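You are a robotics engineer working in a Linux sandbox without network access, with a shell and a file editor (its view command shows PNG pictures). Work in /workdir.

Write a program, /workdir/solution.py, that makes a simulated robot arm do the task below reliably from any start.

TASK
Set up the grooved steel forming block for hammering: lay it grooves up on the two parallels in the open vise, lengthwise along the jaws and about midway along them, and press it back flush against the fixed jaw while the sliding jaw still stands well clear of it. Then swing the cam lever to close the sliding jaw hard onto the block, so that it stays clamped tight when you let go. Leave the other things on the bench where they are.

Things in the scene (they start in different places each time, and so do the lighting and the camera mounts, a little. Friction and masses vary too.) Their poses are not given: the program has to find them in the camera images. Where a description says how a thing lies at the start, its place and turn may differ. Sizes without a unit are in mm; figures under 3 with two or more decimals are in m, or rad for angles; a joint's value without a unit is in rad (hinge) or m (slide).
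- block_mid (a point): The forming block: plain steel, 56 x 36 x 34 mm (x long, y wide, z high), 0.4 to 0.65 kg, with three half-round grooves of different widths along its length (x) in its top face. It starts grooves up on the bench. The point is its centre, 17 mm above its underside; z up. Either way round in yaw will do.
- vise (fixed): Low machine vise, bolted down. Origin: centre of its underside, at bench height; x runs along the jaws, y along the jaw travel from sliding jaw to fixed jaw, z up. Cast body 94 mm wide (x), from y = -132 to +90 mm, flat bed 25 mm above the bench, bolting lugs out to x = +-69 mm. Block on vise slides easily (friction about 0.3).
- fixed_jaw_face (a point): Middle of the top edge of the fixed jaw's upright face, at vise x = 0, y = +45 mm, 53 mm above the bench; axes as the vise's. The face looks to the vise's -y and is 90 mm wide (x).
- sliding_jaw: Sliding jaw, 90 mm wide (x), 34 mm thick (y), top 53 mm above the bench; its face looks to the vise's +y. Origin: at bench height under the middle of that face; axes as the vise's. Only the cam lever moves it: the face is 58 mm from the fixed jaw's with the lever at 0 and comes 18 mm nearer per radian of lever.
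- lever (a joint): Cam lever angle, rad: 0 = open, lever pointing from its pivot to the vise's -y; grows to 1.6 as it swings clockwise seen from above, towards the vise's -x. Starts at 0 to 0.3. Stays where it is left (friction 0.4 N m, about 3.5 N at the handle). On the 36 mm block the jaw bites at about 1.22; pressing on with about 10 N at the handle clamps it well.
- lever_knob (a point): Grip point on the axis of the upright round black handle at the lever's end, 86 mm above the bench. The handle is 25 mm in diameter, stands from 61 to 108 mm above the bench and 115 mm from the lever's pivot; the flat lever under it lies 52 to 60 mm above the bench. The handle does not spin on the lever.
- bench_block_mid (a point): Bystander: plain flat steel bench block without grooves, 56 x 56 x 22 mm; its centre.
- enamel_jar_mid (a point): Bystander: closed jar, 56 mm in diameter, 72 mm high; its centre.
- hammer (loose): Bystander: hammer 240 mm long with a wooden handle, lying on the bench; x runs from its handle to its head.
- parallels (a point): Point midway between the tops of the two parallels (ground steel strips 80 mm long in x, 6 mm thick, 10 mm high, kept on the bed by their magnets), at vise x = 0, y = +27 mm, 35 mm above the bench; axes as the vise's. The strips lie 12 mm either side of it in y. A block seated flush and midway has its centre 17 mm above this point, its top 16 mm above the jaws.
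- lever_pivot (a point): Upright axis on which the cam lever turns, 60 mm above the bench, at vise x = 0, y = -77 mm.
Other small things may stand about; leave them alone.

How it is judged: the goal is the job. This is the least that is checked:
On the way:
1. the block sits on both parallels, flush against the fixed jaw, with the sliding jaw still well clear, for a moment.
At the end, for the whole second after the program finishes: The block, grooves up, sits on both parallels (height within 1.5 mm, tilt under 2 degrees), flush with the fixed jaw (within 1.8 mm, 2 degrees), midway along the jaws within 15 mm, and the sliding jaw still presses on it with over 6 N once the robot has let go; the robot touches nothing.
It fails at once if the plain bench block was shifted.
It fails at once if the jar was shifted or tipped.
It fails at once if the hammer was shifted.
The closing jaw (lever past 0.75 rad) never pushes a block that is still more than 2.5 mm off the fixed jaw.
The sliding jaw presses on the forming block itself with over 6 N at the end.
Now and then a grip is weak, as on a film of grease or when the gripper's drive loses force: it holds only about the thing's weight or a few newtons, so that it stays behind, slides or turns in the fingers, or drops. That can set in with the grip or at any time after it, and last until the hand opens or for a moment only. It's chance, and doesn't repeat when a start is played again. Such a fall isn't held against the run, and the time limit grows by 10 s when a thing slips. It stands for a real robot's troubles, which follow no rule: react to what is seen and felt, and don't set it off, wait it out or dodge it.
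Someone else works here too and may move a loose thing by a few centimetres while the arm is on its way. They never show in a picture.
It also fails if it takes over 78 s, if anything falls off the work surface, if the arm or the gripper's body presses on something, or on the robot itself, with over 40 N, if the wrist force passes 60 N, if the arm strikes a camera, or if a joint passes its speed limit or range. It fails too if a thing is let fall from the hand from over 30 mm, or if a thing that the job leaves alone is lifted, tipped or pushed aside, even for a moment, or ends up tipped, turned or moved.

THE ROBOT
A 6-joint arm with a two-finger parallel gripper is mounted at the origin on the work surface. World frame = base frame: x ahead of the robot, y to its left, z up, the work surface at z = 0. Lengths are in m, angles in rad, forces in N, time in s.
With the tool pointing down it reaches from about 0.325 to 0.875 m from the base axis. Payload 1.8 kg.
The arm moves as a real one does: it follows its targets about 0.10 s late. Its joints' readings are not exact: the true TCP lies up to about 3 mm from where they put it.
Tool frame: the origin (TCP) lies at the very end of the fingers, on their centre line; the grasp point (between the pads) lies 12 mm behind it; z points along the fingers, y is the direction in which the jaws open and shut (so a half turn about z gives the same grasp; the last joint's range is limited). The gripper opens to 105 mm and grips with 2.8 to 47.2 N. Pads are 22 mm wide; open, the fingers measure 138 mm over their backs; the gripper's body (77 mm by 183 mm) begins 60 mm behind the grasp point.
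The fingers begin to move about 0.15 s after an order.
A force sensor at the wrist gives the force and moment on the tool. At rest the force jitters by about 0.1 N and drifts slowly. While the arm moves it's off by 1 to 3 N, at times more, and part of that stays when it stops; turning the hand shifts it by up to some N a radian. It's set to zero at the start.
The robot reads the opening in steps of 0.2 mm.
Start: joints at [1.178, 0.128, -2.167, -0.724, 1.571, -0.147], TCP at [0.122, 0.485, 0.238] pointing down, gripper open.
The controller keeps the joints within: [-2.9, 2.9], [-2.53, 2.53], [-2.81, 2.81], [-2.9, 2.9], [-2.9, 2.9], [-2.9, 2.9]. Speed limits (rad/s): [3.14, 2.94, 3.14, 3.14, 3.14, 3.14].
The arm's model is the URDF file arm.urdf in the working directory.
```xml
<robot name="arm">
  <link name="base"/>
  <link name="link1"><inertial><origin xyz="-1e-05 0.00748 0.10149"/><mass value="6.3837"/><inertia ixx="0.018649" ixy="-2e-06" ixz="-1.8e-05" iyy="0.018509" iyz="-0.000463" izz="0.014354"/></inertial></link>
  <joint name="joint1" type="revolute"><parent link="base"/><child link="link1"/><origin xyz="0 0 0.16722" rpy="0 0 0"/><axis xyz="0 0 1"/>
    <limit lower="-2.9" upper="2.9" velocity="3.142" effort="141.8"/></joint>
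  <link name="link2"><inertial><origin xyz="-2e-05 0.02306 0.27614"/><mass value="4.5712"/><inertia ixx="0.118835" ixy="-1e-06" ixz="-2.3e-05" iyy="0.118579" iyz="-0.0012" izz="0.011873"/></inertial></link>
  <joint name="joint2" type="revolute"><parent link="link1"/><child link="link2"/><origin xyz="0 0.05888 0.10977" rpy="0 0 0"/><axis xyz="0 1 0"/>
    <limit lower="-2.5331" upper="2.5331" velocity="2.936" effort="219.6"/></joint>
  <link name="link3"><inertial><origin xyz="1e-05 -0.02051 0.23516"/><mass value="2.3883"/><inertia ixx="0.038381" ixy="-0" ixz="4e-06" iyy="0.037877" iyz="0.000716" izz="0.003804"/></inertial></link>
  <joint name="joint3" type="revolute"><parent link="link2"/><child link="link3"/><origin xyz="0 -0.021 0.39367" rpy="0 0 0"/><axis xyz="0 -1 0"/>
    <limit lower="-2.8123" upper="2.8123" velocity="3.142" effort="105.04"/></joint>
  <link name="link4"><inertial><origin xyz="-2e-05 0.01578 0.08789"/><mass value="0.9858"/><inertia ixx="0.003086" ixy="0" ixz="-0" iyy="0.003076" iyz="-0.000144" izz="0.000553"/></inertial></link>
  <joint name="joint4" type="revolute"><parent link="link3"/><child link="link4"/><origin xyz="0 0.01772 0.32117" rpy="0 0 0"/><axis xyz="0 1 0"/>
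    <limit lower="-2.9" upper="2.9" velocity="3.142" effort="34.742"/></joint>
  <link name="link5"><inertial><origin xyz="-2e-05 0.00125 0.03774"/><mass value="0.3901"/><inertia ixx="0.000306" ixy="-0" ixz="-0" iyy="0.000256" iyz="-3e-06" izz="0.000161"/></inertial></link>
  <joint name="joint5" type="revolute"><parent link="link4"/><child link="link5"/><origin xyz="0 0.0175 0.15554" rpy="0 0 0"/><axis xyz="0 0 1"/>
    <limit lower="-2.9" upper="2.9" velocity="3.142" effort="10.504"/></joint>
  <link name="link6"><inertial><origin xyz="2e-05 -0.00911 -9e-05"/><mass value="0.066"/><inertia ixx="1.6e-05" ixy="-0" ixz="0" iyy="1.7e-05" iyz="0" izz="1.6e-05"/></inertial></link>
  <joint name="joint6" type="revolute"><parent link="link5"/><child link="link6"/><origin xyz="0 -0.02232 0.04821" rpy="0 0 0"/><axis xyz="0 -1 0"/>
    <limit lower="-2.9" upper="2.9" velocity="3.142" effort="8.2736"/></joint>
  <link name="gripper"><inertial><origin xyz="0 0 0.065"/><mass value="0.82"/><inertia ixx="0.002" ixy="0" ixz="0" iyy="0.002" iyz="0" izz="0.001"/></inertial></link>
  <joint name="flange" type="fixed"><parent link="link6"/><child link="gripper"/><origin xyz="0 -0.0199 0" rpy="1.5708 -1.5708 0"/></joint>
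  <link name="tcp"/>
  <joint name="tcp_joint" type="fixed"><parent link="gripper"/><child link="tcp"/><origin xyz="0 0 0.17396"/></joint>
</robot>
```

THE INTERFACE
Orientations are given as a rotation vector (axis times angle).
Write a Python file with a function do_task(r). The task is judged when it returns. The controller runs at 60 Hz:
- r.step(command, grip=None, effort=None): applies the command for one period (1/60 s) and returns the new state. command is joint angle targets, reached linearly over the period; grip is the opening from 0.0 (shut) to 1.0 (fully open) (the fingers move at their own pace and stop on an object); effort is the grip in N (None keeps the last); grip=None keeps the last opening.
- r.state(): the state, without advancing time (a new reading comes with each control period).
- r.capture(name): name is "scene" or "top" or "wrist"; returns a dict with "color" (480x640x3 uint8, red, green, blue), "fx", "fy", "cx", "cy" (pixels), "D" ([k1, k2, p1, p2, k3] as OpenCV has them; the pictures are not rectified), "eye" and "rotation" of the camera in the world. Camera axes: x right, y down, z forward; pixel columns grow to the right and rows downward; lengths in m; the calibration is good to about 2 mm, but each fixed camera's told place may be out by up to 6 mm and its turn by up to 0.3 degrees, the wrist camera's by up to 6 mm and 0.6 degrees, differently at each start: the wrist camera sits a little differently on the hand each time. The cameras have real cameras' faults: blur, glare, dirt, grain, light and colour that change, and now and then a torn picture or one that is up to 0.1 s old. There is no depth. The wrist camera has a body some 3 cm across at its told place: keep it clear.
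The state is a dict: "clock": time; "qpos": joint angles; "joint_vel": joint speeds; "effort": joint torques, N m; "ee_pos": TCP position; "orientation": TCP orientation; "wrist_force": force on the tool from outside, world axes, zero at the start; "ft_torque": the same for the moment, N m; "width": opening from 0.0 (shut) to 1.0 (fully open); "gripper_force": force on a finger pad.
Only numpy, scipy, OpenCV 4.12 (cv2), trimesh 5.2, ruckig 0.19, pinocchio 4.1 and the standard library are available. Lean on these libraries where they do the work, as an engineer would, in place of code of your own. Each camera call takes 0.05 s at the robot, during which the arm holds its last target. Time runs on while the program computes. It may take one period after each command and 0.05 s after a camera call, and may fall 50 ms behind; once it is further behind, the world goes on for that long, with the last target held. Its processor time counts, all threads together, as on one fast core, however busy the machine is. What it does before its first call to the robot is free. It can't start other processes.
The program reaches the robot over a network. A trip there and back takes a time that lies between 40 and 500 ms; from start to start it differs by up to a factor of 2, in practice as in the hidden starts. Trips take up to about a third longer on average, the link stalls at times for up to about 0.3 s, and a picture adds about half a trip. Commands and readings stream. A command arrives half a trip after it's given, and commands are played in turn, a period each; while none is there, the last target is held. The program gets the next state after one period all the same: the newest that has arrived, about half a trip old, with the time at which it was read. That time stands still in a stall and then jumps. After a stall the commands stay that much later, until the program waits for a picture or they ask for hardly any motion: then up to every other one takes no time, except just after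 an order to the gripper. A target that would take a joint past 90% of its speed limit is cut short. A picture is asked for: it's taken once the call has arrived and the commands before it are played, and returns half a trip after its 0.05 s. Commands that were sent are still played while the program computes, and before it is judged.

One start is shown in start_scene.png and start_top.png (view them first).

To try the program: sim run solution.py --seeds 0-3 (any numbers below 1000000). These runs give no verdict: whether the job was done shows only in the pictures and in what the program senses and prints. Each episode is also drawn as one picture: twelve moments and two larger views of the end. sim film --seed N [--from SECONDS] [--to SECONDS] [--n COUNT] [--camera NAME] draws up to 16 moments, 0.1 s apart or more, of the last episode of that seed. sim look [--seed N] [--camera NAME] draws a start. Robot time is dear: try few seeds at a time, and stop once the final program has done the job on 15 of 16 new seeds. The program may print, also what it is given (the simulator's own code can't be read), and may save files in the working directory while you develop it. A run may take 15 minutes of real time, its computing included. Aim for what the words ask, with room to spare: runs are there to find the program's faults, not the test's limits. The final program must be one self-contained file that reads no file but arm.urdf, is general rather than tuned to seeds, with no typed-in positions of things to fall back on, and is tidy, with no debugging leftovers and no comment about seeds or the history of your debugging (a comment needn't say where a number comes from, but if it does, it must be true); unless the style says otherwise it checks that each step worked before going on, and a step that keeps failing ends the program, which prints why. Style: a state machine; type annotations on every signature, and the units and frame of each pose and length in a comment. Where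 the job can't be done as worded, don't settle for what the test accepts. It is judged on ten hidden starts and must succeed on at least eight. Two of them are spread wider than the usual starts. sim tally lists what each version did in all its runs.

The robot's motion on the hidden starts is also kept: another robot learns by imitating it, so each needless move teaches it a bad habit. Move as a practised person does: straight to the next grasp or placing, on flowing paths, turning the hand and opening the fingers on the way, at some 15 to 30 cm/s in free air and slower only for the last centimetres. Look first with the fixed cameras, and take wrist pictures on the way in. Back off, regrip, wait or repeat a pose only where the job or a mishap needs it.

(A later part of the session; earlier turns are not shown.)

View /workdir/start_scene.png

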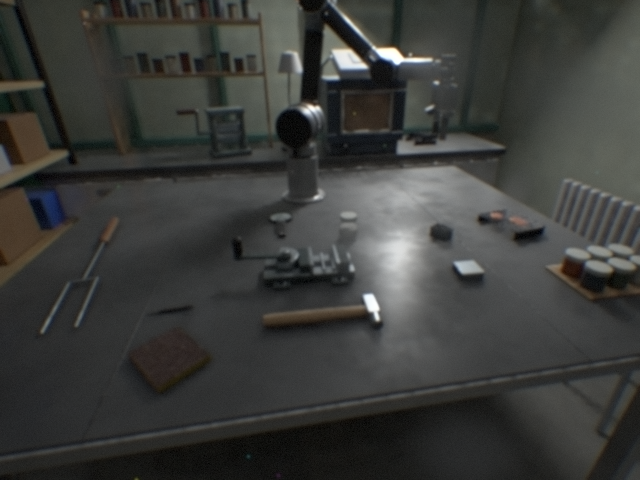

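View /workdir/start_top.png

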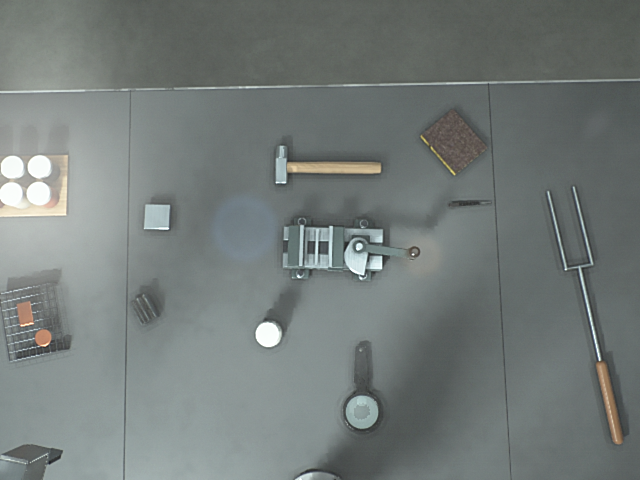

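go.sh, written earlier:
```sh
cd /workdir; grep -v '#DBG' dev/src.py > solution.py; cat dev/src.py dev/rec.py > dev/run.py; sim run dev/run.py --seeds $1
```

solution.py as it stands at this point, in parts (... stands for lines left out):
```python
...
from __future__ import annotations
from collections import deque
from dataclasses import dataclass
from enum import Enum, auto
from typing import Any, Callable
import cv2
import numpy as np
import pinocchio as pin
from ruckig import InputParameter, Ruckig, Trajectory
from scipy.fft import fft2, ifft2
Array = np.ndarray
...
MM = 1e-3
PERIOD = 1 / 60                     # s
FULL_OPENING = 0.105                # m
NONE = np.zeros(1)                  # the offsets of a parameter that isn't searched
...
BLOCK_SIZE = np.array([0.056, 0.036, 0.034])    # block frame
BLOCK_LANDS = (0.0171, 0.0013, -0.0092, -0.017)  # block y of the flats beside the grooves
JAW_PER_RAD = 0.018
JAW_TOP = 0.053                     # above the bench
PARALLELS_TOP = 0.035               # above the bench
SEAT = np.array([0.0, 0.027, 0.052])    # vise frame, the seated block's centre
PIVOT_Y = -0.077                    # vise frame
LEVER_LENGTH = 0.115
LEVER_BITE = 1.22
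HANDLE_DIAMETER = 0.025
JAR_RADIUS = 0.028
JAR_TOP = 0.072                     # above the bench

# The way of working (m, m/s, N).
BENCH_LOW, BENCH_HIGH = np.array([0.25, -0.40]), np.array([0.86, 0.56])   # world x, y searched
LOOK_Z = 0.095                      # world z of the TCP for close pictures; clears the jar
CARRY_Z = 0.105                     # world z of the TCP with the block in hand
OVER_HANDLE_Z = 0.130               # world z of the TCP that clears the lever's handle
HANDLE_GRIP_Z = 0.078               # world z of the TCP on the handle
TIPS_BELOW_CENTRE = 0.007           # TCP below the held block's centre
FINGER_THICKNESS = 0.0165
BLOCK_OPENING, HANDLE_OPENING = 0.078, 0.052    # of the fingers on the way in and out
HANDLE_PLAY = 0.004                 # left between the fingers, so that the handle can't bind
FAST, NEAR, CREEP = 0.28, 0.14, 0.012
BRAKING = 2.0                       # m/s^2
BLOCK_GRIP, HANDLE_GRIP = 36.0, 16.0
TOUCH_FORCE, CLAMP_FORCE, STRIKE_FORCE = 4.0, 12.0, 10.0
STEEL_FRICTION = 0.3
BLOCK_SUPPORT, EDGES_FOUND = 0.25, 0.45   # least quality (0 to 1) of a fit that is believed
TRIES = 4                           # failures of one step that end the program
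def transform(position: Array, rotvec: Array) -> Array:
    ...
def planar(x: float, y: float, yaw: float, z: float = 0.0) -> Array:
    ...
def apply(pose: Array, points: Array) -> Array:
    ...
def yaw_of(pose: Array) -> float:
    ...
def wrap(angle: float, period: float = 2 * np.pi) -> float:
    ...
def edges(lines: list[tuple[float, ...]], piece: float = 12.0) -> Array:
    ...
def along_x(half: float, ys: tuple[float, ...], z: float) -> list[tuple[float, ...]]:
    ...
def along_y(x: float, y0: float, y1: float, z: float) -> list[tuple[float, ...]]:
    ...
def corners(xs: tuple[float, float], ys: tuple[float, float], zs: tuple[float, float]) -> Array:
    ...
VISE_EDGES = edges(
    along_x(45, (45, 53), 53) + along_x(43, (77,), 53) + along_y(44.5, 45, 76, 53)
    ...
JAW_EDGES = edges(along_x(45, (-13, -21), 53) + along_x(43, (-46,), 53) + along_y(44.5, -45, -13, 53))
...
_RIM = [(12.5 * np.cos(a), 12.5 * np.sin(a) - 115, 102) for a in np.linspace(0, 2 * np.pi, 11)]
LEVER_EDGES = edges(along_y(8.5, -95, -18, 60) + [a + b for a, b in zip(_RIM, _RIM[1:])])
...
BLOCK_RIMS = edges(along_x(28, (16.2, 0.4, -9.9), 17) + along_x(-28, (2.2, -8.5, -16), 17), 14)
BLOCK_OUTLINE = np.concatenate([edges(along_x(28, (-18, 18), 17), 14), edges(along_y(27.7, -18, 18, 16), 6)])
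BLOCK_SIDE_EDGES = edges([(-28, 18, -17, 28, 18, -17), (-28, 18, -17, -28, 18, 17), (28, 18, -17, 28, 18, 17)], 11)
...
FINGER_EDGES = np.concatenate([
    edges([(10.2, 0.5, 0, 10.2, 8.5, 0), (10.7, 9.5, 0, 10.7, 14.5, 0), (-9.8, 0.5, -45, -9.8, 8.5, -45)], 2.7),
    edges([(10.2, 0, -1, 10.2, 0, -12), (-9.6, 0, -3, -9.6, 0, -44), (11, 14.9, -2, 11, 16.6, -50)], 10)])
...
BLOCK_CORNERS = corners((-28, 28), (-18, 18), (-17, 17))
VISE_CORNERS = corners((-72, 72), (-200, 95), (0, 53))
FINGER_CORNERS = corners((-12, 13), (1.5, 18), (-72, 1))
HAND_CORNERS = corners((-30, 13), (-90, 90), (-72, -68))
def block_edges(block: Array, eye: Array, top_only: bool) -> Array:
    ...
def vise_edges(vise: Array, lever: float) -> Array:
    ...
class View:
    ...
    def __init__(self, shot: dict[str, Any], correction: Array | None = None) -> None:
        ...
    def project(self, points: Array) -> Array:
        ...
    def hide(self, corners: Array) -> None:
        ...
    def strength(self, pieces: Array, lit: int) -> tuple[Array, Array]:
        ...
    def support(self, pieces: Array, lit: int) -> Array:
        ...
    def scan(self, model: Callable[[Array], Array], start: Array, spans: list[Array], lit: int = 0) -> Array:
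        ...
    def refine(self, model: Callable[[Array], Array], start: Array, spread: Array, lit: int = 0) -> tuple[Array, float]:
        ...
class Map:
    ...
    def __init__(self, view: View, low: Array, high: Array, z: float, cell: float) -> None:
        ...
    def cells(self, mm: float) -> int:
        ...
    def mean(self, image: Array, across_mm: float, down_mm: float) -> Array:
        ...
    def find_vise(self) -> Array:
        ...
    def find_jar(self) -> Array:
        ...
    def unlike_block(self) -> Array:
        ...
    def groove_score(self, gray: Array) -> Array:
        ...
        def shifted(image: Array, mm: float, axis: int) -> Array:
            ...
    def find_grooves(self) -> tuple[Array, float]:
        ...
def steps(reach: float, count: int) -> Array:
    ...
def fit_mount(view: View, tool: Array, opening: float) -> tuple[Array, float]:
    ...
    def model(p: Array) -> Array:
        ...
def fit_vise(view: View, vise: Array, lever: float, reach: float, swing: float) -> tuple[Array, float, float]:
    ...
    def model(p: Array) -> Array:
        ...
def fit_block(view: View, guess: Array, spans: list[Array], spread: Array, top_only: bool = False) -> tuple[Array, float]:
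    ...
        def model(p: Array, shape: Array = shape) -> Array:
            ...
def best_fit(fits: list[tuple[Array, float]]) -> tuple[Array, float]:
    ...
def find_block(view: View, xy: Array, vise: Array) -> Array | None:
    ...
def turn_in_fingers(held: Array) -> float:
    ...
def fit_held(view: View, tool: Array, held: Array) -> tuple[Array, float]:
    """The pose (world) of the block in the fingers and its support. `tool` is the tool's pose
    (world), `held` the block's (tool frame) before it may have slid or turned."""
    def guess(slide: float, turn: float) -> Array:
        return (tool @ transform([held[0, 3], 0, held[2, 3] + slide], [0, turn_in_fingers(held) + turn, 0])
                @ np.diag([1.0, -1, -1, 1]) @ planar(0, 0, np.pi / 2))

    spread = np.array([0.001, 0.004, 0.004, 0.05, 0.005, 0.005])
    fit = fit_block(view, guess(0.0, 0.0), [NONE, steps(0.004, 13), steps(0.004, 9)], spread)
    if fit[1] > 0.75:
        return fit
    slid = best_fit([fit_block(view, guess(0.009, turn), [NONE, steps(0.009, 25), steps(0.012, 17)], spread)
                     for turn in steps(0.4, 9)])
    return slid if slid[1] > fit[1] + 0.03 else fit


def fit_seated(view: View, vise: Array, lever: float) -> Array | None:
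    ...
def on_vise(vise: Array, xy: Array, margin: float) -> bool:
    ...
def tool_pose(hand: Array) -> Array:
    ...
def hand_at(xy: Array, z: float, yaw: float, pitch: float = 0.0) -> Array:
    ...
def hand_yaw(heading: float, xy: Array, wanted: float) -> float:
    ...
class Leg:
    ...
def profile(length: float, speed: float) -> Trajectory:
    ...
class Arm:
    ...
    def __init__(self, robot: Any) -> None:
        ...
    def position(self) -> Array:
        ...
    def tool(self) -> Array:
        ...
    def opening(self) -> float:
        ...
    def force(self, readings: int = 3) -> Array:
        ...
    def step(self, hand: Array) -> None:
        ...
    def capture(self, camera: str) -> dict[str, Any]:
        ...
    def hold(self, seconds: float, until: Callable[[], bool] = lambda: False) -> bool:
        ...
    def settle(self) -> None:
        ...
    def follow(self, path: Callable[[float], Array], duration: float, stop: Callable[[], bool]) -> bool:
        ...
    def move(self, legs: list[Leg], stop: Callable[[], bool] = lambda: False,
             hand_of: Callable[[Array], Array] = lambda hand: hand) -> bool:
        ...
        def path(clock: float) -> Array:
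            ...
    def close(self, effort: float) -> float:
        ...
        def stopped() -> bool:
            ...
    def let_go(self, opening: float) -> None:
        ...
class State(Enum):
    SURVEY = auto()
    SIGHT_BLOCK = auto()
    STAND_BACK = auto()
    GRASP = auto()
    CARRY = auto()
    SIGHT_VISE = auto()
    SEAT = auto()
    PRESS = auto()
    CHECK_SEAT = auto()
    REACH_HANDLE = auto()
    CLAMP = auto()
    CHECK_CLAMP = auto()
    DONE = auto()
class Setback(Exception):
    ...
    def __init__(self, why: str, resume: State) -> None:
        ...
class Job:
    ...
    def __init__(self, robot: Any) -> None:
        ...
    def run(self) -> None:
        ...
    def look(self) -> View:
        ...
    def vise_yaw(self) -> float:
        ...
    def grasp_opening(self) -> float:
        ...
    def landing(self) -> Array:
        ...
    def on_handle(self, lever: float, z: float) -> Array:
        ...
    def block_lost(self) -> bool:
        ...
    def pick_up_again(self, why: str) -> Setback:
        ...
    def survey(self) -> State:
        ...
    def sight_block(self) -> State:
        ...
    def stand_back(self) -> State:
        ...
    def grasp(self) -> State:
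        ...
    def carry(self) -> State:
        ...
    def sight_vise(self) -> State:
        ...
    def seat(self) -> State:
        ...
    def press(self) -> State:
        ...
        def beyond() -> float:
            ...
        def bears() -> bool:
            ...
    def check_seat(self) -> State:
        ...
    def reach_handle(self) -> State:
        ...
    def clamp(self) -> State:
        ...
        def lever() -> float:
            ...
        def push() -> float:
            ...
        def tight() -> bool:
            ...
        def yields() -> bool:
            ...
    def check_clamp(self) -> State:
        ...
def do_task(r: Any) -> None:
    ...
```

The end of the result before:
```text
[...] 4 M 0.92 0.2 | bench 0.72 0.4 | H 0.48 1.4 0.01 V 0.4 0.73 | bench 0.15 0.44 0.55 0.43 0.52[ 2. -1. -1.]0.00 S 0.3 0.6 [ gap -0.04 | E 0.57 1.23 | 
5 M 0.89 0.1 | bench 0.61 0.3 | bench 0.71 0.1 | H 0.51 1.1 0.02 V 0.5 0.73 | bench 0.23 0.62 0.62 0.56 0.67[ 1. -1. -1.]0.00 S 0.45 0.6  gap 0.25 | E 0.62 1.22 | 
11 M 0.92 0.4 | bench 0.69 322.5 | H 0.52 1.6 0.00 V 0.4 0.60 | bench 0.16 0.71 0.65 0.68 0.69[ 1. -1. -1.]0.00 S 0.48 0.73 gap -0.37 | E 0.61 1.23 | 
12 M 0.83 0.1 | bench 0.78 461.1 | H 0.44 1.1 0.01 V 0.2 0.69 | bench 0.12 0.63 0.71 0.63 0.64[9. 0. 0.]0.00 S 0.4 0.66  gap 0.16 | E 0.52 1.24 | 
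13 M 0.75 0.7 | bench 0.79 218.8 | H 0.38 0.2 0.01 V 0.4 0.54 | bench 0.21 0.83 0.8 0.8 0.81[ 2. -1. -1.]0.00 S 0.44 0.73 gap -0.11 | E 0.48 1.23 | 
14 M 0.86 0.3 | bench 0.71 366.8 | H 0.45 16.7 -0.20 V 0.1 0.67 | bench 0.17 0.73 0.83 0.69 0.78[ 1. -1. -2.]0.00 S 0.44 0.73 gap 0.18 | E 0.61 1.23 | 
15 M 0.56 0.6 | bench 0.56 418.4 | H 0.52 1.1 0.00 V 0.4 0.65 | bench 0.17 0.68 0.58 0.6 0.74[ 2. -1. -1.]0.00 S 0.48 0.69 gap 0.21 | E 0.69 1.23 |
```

```bash
cd /workdir; python3 - <<'E'
s=open('dev/src.py').read()
def rep(a,b,n=1):
    global s
    assert s.count(a)==n,(s.count(a),a); s=s.replace(a,b)
rep('''    if score < 0.45:
        return guess''','''    if score < 0.55:
        return guess''')
rep('''    # Heights (m) of its underside, and the leans (rad) it can have there.
    for z, leans in ((PARALLELS_TOP, [0.0]), (JAW_TOP, [0.0]), (PARALLELS_TOP - 0.006, [-0.4, -0.2, 0.2, 0.4]),
                     (PARALLELS_TOP + 0.007, [-0.6, -0.4, 0.4, 0.6])):
        area = Map(view, xy - 0.09, xy + 0.09, z + BLOCK_SIZE[2], 0.0015)
        guess, score = area.find_grooves(on_vise(vise, area.xy, 0.01))
''','''    for z, (low, high), leans in RESTING_PLACES:
        area = Map(view, xy - 0.09, xy + 0.09, z + BLOCK_SIZE[2], 0.0015)
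        y = (area.xy - vise[:2, 3]) @ vise[:2, 1]
        guess, score = area.find_grooves(on_vise(vise, area.xy, 0.005) & (low < y) & (y < high))
''')
rep("if score > 0.35 else []","if score > 0.45 else []")
rep('''JAR_RADIUS = 0.028
''','''# How a dropped block can rest on the vise: its underside's height, the span of its top's middle
# (vise y), and its leans (rad).
RESTING_PLACES = ((PARALLELS_TOP, (0.010, 0.030), [0.0]),
                  (JAW_TOP, (0.044, 0.080), [0.0]),
                  (JAW_TOP, (-0.050, -0.006), [0.0]),
                  (PARALLELS_TOP - 0.006, (-0.010, 0.018), [-0.4, -0.2, 0.2, 0.4]),
                  (PARALLELS_TOP + 0.007, (-0.010, 0.050), [-0.6, -0.4, 0.4, 0.6]))
JAR_RADIUS = 0.028
''')
rep("slid[1] > fit[1] + 0.03","slid[1] > 1.1 * fit[1]")
open('dev/src.py','w').write(s)
E
bash dev/go.sh 76,37,90,200-208 | grep -v drawn | grep -v mount
```

```text
seed 76: ran (20.05 s, 0.52 s of it while the program computed)
  peaks (forces smoothed over 0.04 s; joint_speed as a share of its limit): {'wrist_N': 23.41, 'joint_speed': 0.55}; upsets: ['block was moved 20 mm at 2.6 s']
  printed:
    top [ 0.605 -0.051] 0.106 0.231 0.93
    top block [0.432 0.246] 0.24 [0.379 0.089]
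    top block [0.42 0.24] 0.4
    bench 1.07 support 0.78 moved [16.273 19.278 -1.575] -1.141 [ 0. -0.  1.]
    held 0.84 [ 1.23   0.457 -9.154] [-0.008 -0.    -1.   ]
    vise 0.83 [-1.8   -3.216  0.127] -0.02
    down True 10.8583 [ 0.909 -0.474  0.579] 0.0
    back True 12.1167 6.0 1.6 [  3.556 -17.47   11.606] 0.05569903189066058
    fit_seated 0.82 0.84 [0.909 0.326 0.198]
    seated 0.9 -0.23 -0.0
    clamp True 17.3417 1.213 18.9 29.3 [  9.354 -16.496 -13.291]
    end 0.79 1.211
    The block is seated and clamped.
    rec 22 survey 0.0 | sight_block 1.0 | grasp 3.5 | carry 6.0 | sight_vise 9.1 | seat 9.5 | press 10.9 | check_seat 12.9 | reach_handle 13.9 | clamp 15.6 | check_clamp 17.7
seed 37: ran (18.11 s, 0.51 s of it while the program computed)
  peaks (forces smoothed over 0.04 s; joint_speed as a share of its limit): {'wrist_N': 24.88, 'joint_speed': 0.53}
  printed:
    top [ 0.664 -0.042] 0.093 0.153 0.96
    top block [0.542 0.174] 0.42 [0.427 0.074]
    top block [0.542 0.172] 0.41
    bench 0.92 support 0.72 moved [-5.6    4.329 -1.046] 0.052 [ 0.001 -0.     1.   ]
    held 0.77 [ 1.072 -0.074 -6.583] [ 0.003  0.001 -1.   ]
    vise 0.7 [-3.685  2.822  0.504] -0.017
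    down True 9.7583 [ 0.111 -1.129 -1.952] 0.0
    back True 10.6917 6.6 -0.7 [  2.12 -15.16   9.53] 0.05569903189066058
    fit_seated 0.71 0.82 [ 1.131 -0.318 -1.082]
    seated 1.1 -0.19 0.001
    clamp True 15.4417 1.208 18.8 29.3 [ 11.533 -15.365 -14.275]
    end 0.7 1.227
    The block is seated and clamped.
    rec 21 survey 0.0 | sight_block 1.1 | grasp 3.9 | carry 5.5 | sight_vise 7.8 | seat 8.3 | press 9.8 | check_seat 11.1 | reach_handle 12.0 | clamp 13.7 | check_clamp 15.8
seed 90: ran (17.16 s, 0.35 s of it while the program computed)
  peaks (forces smoothed over 0.04 s; joint_speed as a share of its limit): {'wrist_N': 29.74, 'joint_speed': 0.52}; upsets: ['block was moved 30 mm at 1.5 s']
  printed:
    top [0.499 0.097] -0.058 0.086 0.93
    top block [0.396 0.27 ] 0.52 [0.376 0.116]
    bench 1.02 support 0.72 moved [ 0.634 35.677 -0.543] 0.024 [ 0. -0.  1.]
    held 0.79 [ 0.205  0.224 -9.373] [-0.001 -0.002 -1.   ]
    vise 0.83 [-1.254  5.44   0.227] -0.018
    down True 8.2583 [0.627 0.099 0.262] 0.0
    back True 9.1083 5.4 -0.4 [  2.405 -21.67   24.582] 0.05569903189066058
    fit_seated 0.77 0.8 [-0.329 -0.82  -0.869]
    seated -0.3 0.4 -0.006
    clamp True 14.1 1.2 19.6 29.3 [  4.409 -19.162  -7.702]
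    end 0.69 1.23
    The block is seated and clamped.
    rec 20 survey 0.0 | sight_block 0.4 | grasp 2.8 | carry 4.5 | sight_vise 6.3 | seat 6.6 | press 8.3 | check_seat 9.4 | reach_handle 10.5 | clamp 12.2 | check_clamp 14.7
seed 200: ran (17.0 s, 0.33 s of it while the program computed)
  peaks (forces smoothed over 0.04 s; joint_speed as a share of its limit): {'wrist_N': 29.34, 'joint_speed': 0.5}
  printed:
    top [ 0.505 -0.029] -0.185 0.014 0.96
    top block [0.534 0.156] 0.81 [0.418 0.101]
    bench 0.88 support 0.77 moved [ 4.775 11.215 -0.417] -0.017 [-0.001  0.001  1.   ]
    held 0.76 [ 0.206 -0.108 -8.216] [ 0.015  0.    -1.   ]
    vise 0.66 [ 3.908  6.413 -0.261] -0.019
    down True 8.15 [ 0.179 -0.022 -0.768] 0.0
    back True 8.9833 5.5 0.2 [ -4.69  -19.904  20.741] 0.05569903189066058
    fit_seated 0.74 0.76 [ 1.727 -0.004 -1.221]
    seated 1.7 -0.57 -0.003
    clamp True 14.125 1.215 20.7 29.3 [  5.378 -20.085 -18.563]
    end 0.62 1.208
    The block is seated and clamped.
    rec 19 survey 0.0 | sight_block 0.3 | grasp 3.3 | carry 4.8 | sight_vise 6.4 | seat 6.7 | press 8.2 | check_seat 9.3 | reach_handle 10.3 | clamp 12.0 | check_clamp 14.5
seed 201: ran (17.13 s, 0.24 s of it while the program computed)
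  peaks (forces smoothed over 0.04 s; joint_speed as a share of its limit): {'wrist_N': 27.29, 'joint_speed': 0.48}
  printed:
    top [ 0.485 -0.001] 0.032 0.241 0.94
    top block [0.598 0.34 ] 0.81 [0.364 0.107]
    bench 0.8 support 0.78 moved [-1.845  2.058 -2.438] -0.027 [-0.     0.001  1.   ]
    held 0.81 [ 2.823  0.378 -7.673] [ 0.006  0.001 -1.   ]
    vise 0.73 [-0.578 -0.87  -0.922] -0.016
    down True 8.55 [-0.365 -0.09  -0.705] 0.0
    back True 9.65 5.6 -0.5 [  6.511 -20.929  13.821] 0.05569903189066058
    fit_seated 0.8 0.83 [-0.095 -0.621 -1.288]
    seated -0.1 0.04 0.001
    clamp True 14.4333 1.207 20.5 29.3 [  7.636 -19.045 -18.333]
    end 0.69 1.228
    The block is seated and clamped.
    rec 23 survey 0.0 | sight_block 0.2 | grasp 3.1 | carry 4.4 | sight_vise 7.0 | seat 7.2 | press 8.6 | check_seat 10.1 | reach_handle 11.0 | clamp 12.7 | check_clamp 14.8
seed 202: ran (17.54 s, 0.51 s of it while the program computed)
  peaks (forces smoothed over 0.04 s; joint_speed as a share of its limit): {'wrist_N': 23.87, 'joint_speed': 0.46}
  printed:
    top [ 0.544 -0.067] 0.086 0.033 0.9
    top block [0.474 0.212] 0.27 [0.451 0.083]
    top block [0.472 0.212] 0.48
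    bench 0.85 support 0.78 moved [-6.568  4.278 -1.749] -0.097 [-0.001  0.001  1.   ]
    held 0.81 [ 0.385 -0.139 -6.114] [ 0.007  0.001 -1.   ]
    vise 0.76 [-1.161  3.741  0.331] -0.017
    down True 9.175 [-0.001  0.015 -1.415] 0.0
    back True 10.025 5.5 -0.2 [  1.896 -17.615  10.698] 0.05569903189066058
    fit_seated 0.73 0.82 [1.652 0.231 0.461]
    seated 1.7 -0.0 -0.0
    clamp True 14.8583 1.211 19.5 29.3 [  8.604 -17.512 -14.208]
    end 0.62 1.227
    The block is seated and clamped.
    rec 26 survey 0.0 | sight_block 1.0 | grasp 3.6 | carry 5.4 | sight_vise 7.4 | seat 7.6 | press 9.2 | check_seat 10.4 | reach_handle 11.3 | clamp 13.0 | check_clamp 15.2
seed 203: ran (17.73 s, 0.34 s of it while the program computed)
  peaks (forces smoothed over 0.04 s; joint_speed as a share of its limit): {'wrist_N': 24.91, 'joint_speed': 0.51}; upsets: ['block was moved 23 mm at 1.6 s']
  printed:
    top [0.59  0.026] -0.158 0.215 0.91
    top block [0.37  0.428] 0.54 [0.4   0.137]
    bench 0.89 support 0.74 moved [ 8.703 15.419 -0.162] -0.089 [ 0. -0.  1.]
    held 0.8 [ 0.636 -0.386 -7.968] [ 0.003 -0.    -1.   ]
    vise 0.8 [ 1.582 -6.224  0.859] -0.016
    down True 8.8083 [ 1.586 -0.483 -1.298] 0.0
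    back True 9.9417 5.7 -0.6 [  0.013 -18.446  19.47 ] 0.05569903189066058
    fit_seated 0.8 0.79 [ 1.994 -0.968 -1.035]
    seated 2.0 0.49 0.002
    clamp True 14.975 1.21 18.5 29.3 [  8.21  -17.286 -11.918]
    end 0.74 1.227
    The block is seated and clamped.
    rec 24 survey 0.0 | sight_block 0.2 | grasp 2.3 | carry 4.2 | sight_vise 6.8 | seat 7.3 | press 8.8 | check_seat 10.4 | reach_handle 11.3 | clamp 13.0 | check_clamp 15.3
seed 204: ran (17.34 s, 0.33 s of it while the program computed)
  peaks (forces smoothed over 0.04 s; joint_speed as a share of its limit): {'wrist_N': 22.92, 'joint_speed': 0.49}
  printed:
    top [ 0.643 -0.046] -0.161 0.15 0.94
    top block [0.408 0.284] 0.92 [0.433 0.041]
    bench 1.02 support 0.81 moved [-5.803  4.522 -1.23 ] -0.033 [0.    0.001 1.   ]
    held 0.82 [ 1.129 -0.248 -4.951] [ 0.011  0.001 -1.   ]
    vise 0.83 [-3.962  6.803  0.281] -0.015
    down True 8.7083 [ 0.506 -0.047 -1.835] 0.0
    back True 9.5583 5.5 -0.2 [  3.192 -15.539  12.005] 0.05569903189066058
    fit_seated 0.78 0.79 [ 0.948 -0.088 -1.001]
    seated 0.9 -0.38 -0.004
    clamp True 14.6 1.212 18.8 29.3 [  7.469 -17.723 -11.524]
    end 0.66 1.22
    The block is seated and clamped.
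    rec 25 survey 0.0 | sight_block 0.3 | grasp 2.7 | carry 4.3 | sight_vise 6.7 | seat 7.0 | press 8.7 | check_seat 9.9 | reach_handle 10.8 | clamp 12.5 | check_clamp 15.0
seed 205: ran (18.08 s, 0.29 s of it while the program computed)
  peaks (forces smoothed over 0.04 s; joint_speed as a share of its limit): {'wrist_N': 23.72, 'joint_speed': 0.47}; upsets: ['block was moved 21 mm at 2.5 s']
  printed:
    top [ 0.559 -0.178] -0.184 0.048 0.91
    top block [0.574 0.214] 0.8 [0.409 0.134]
    bench 1.02 support 0.76 moved [ -5.164 -25.076  -1.197] -0.012 [0. 0. 1.]
    held 0.8 [  3.824   0.767 -11.919] [-0.011 -0.002 -1.   ]
    vise 0.84 [-0.203 -1.687  0.908] -0.007
    down True 9.175 [ 0.902 -0.831  1.708] 0.0
    back True 10.425 6.1 1.0 [  4.343 -17.477   8.417] 0.05569903189066058
    fit_seated 0.77 0.77 [ 1.268 -0.061  0.193]
    seated 1.3 0.15 -0.003
    clamp True 15.425 1.217 19.1 29.3 [  4.757 -18.542 -13.425]
    end 0.64 1.234
    The block is seated and clamped.
    rec 27 survey 0.0 | sight_block 0.3 | grasp 3.8 | carry 5.4 | sight_vise 7.6 | seat 7.9 | press 9.2 | check_seat 10.8 | reach_handle 11.8 | clamp 13.5 | check_clamp 15.8
seed 206: ran (22.22 s, 0.42 s of it while the program computed)
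  peaks (forces smoothed over 0.04 s; joint_speed as a share of its limit): {'wrist_N': 24.02, 'joint_speed': 0.57}; upsets: ['block was moved 22 mm at 2.5 s']
  printed:
    top [ 0.596 -0.003] -0.108 0.176 0.94
    top block [0.614 0.22 ] 1.1 [0.4   0.056]
    bench 1.0 support 0.67 moved [-6.214 24.203 -0.006] 0.094 [-0. -0.  1.]
    6.2 s, CARRY: the block slipped out of the fingers
    bench 0.96 support 0.68 moved [ -4.097  -0.188 -23.555] -0.003 [0.001 0.    1.   ]
    held 0.67 [  3.666   0.046 -10.059] [-0.011 -0.    -1.   ]
    vise 0.69 [ 0.789 -0.083 -1.577] -0.007
    down True 12.625 [ 0.092 -0.319  2.197] 0.0
    back True 13.95 5.8 2.1 [ -2.998 -18.374  16.249] 0.05569903189066058
    fit_seated 0.68 0.77 [ 0.847 -0.677 -1.055]
    seated 0.8 0.21 -0.005
    clamp True 19.3583 1.233 19.6 29.3 [  8.097 -18.225 -12.096]
    end 0.75 1.217
    The block is seated and clamped.
    rec 30 survey 0.0 | sight_block 0.3 | grasp 3.4 | carry 5.0 | sight_block 6.2 | grasp 7.5 | carry 8.9 | sight_vise 10.9 | seat 11.3 | press 12.6 | check_seat 14.4 | reach_handle 15.4 | clamp 17.1 | check_clamp 19.7
seed 207: ran (17.38 s, 0.38 s of it while the program computed)
  peaks (forces smoothed over 0.04 s; joint_speed as a share of its limit): {'wrist_N': 27.95, 'joint_speed': 0.45}; upsets: ['block was moved 16 mm at 1.8 s']
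  printed:
    top [ 0.489 -0.144] 0.031 0.103 0.95
    top block [0.494 0.374] 0.94 [0.397 0.08 ]
    bench 0.97 support 0.77 moved [22.522  3.925 -0.451] 0.027 [ 0. -0.  1.]
    held 0.83 [  0.911  -0.021 -10.163] [ 0.006 -0.002 -1.   ]
    vise 0.76 [5.137 2.402 0.136] -0.023
    down True 8.9417 [ 1.213 -0.575  0.864] 0.0
    back True 9.75 6.1 -0.4 [  3.499 -19.835  -4.233] 0.05569903189066058
    fit_seated 0.82 0.81 [ 1.313 -0.031 -0.149]
    seated 1.3 -0.04 -0.001
    clamp True 14.65 1.21 21.5 29.3 [  6.476 -20.579 -16.628]
    end 0.67 1.217
    The block is seated and clamped.
    rec 28 survey 0.0 | sight_block 0.4 | grasp 3.0 | carry 4.5 | sight_vise 7.3 | seat 7.6 | press 8.9 | check_seat 10.1 | reach_handle 11.1 | clamp 12.8 | check_clamp 15.0
seed 208: ran (16.94 s, 0.37 s of it while the program computed)
  peaks (forces smoothed over 0.04 s; joint_speed as a share of its limit): {'wrist_N': 24.55, 'joint_speed': 0.59}
  printed:
    top [0.517 0.014] 0.01 0.015 0.93
    top block [0.418 0.344] 0.65 [0.367 0.11 ]
    bench 1.0 support 0.66 moved [  3.151 -10.365   0.307] 0.007 [-0.001 -0.     1.   ]
    held 0.68 [ 0.994  0.288 -9.535] [-0.009  0.    -1.   ]
    vise 0.8 [1.786 4.529 1.038] -0.018
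    down True 7.8833 [ 1.587 -0.207 -0.378] 0.0
    back True 8.6667 5.7 -1.1 [  5.937 -18.495  11.784] 0.05569903189066058
    fit_seated 0.58 0.9 [ 1.873 -0.692 -0.432]
    seated 1.9 0.49 -0.001
    clamp True 14.2667 1.201 19.3 29.3 [  8.051 -17.593 -13.843]
    end 0.75 1.228
    The block is seated and clamped.
    rec 29 survey 0.0 | sight_block 0.2 | grasp 2.5 | carry 3.9 | sight_vise 6.0 | seat 6.4 | press 7.9 | check_seat 9.0 | reach_handle 9.9 | clamp 12.3 | check_clamp 14.6
12 run
```

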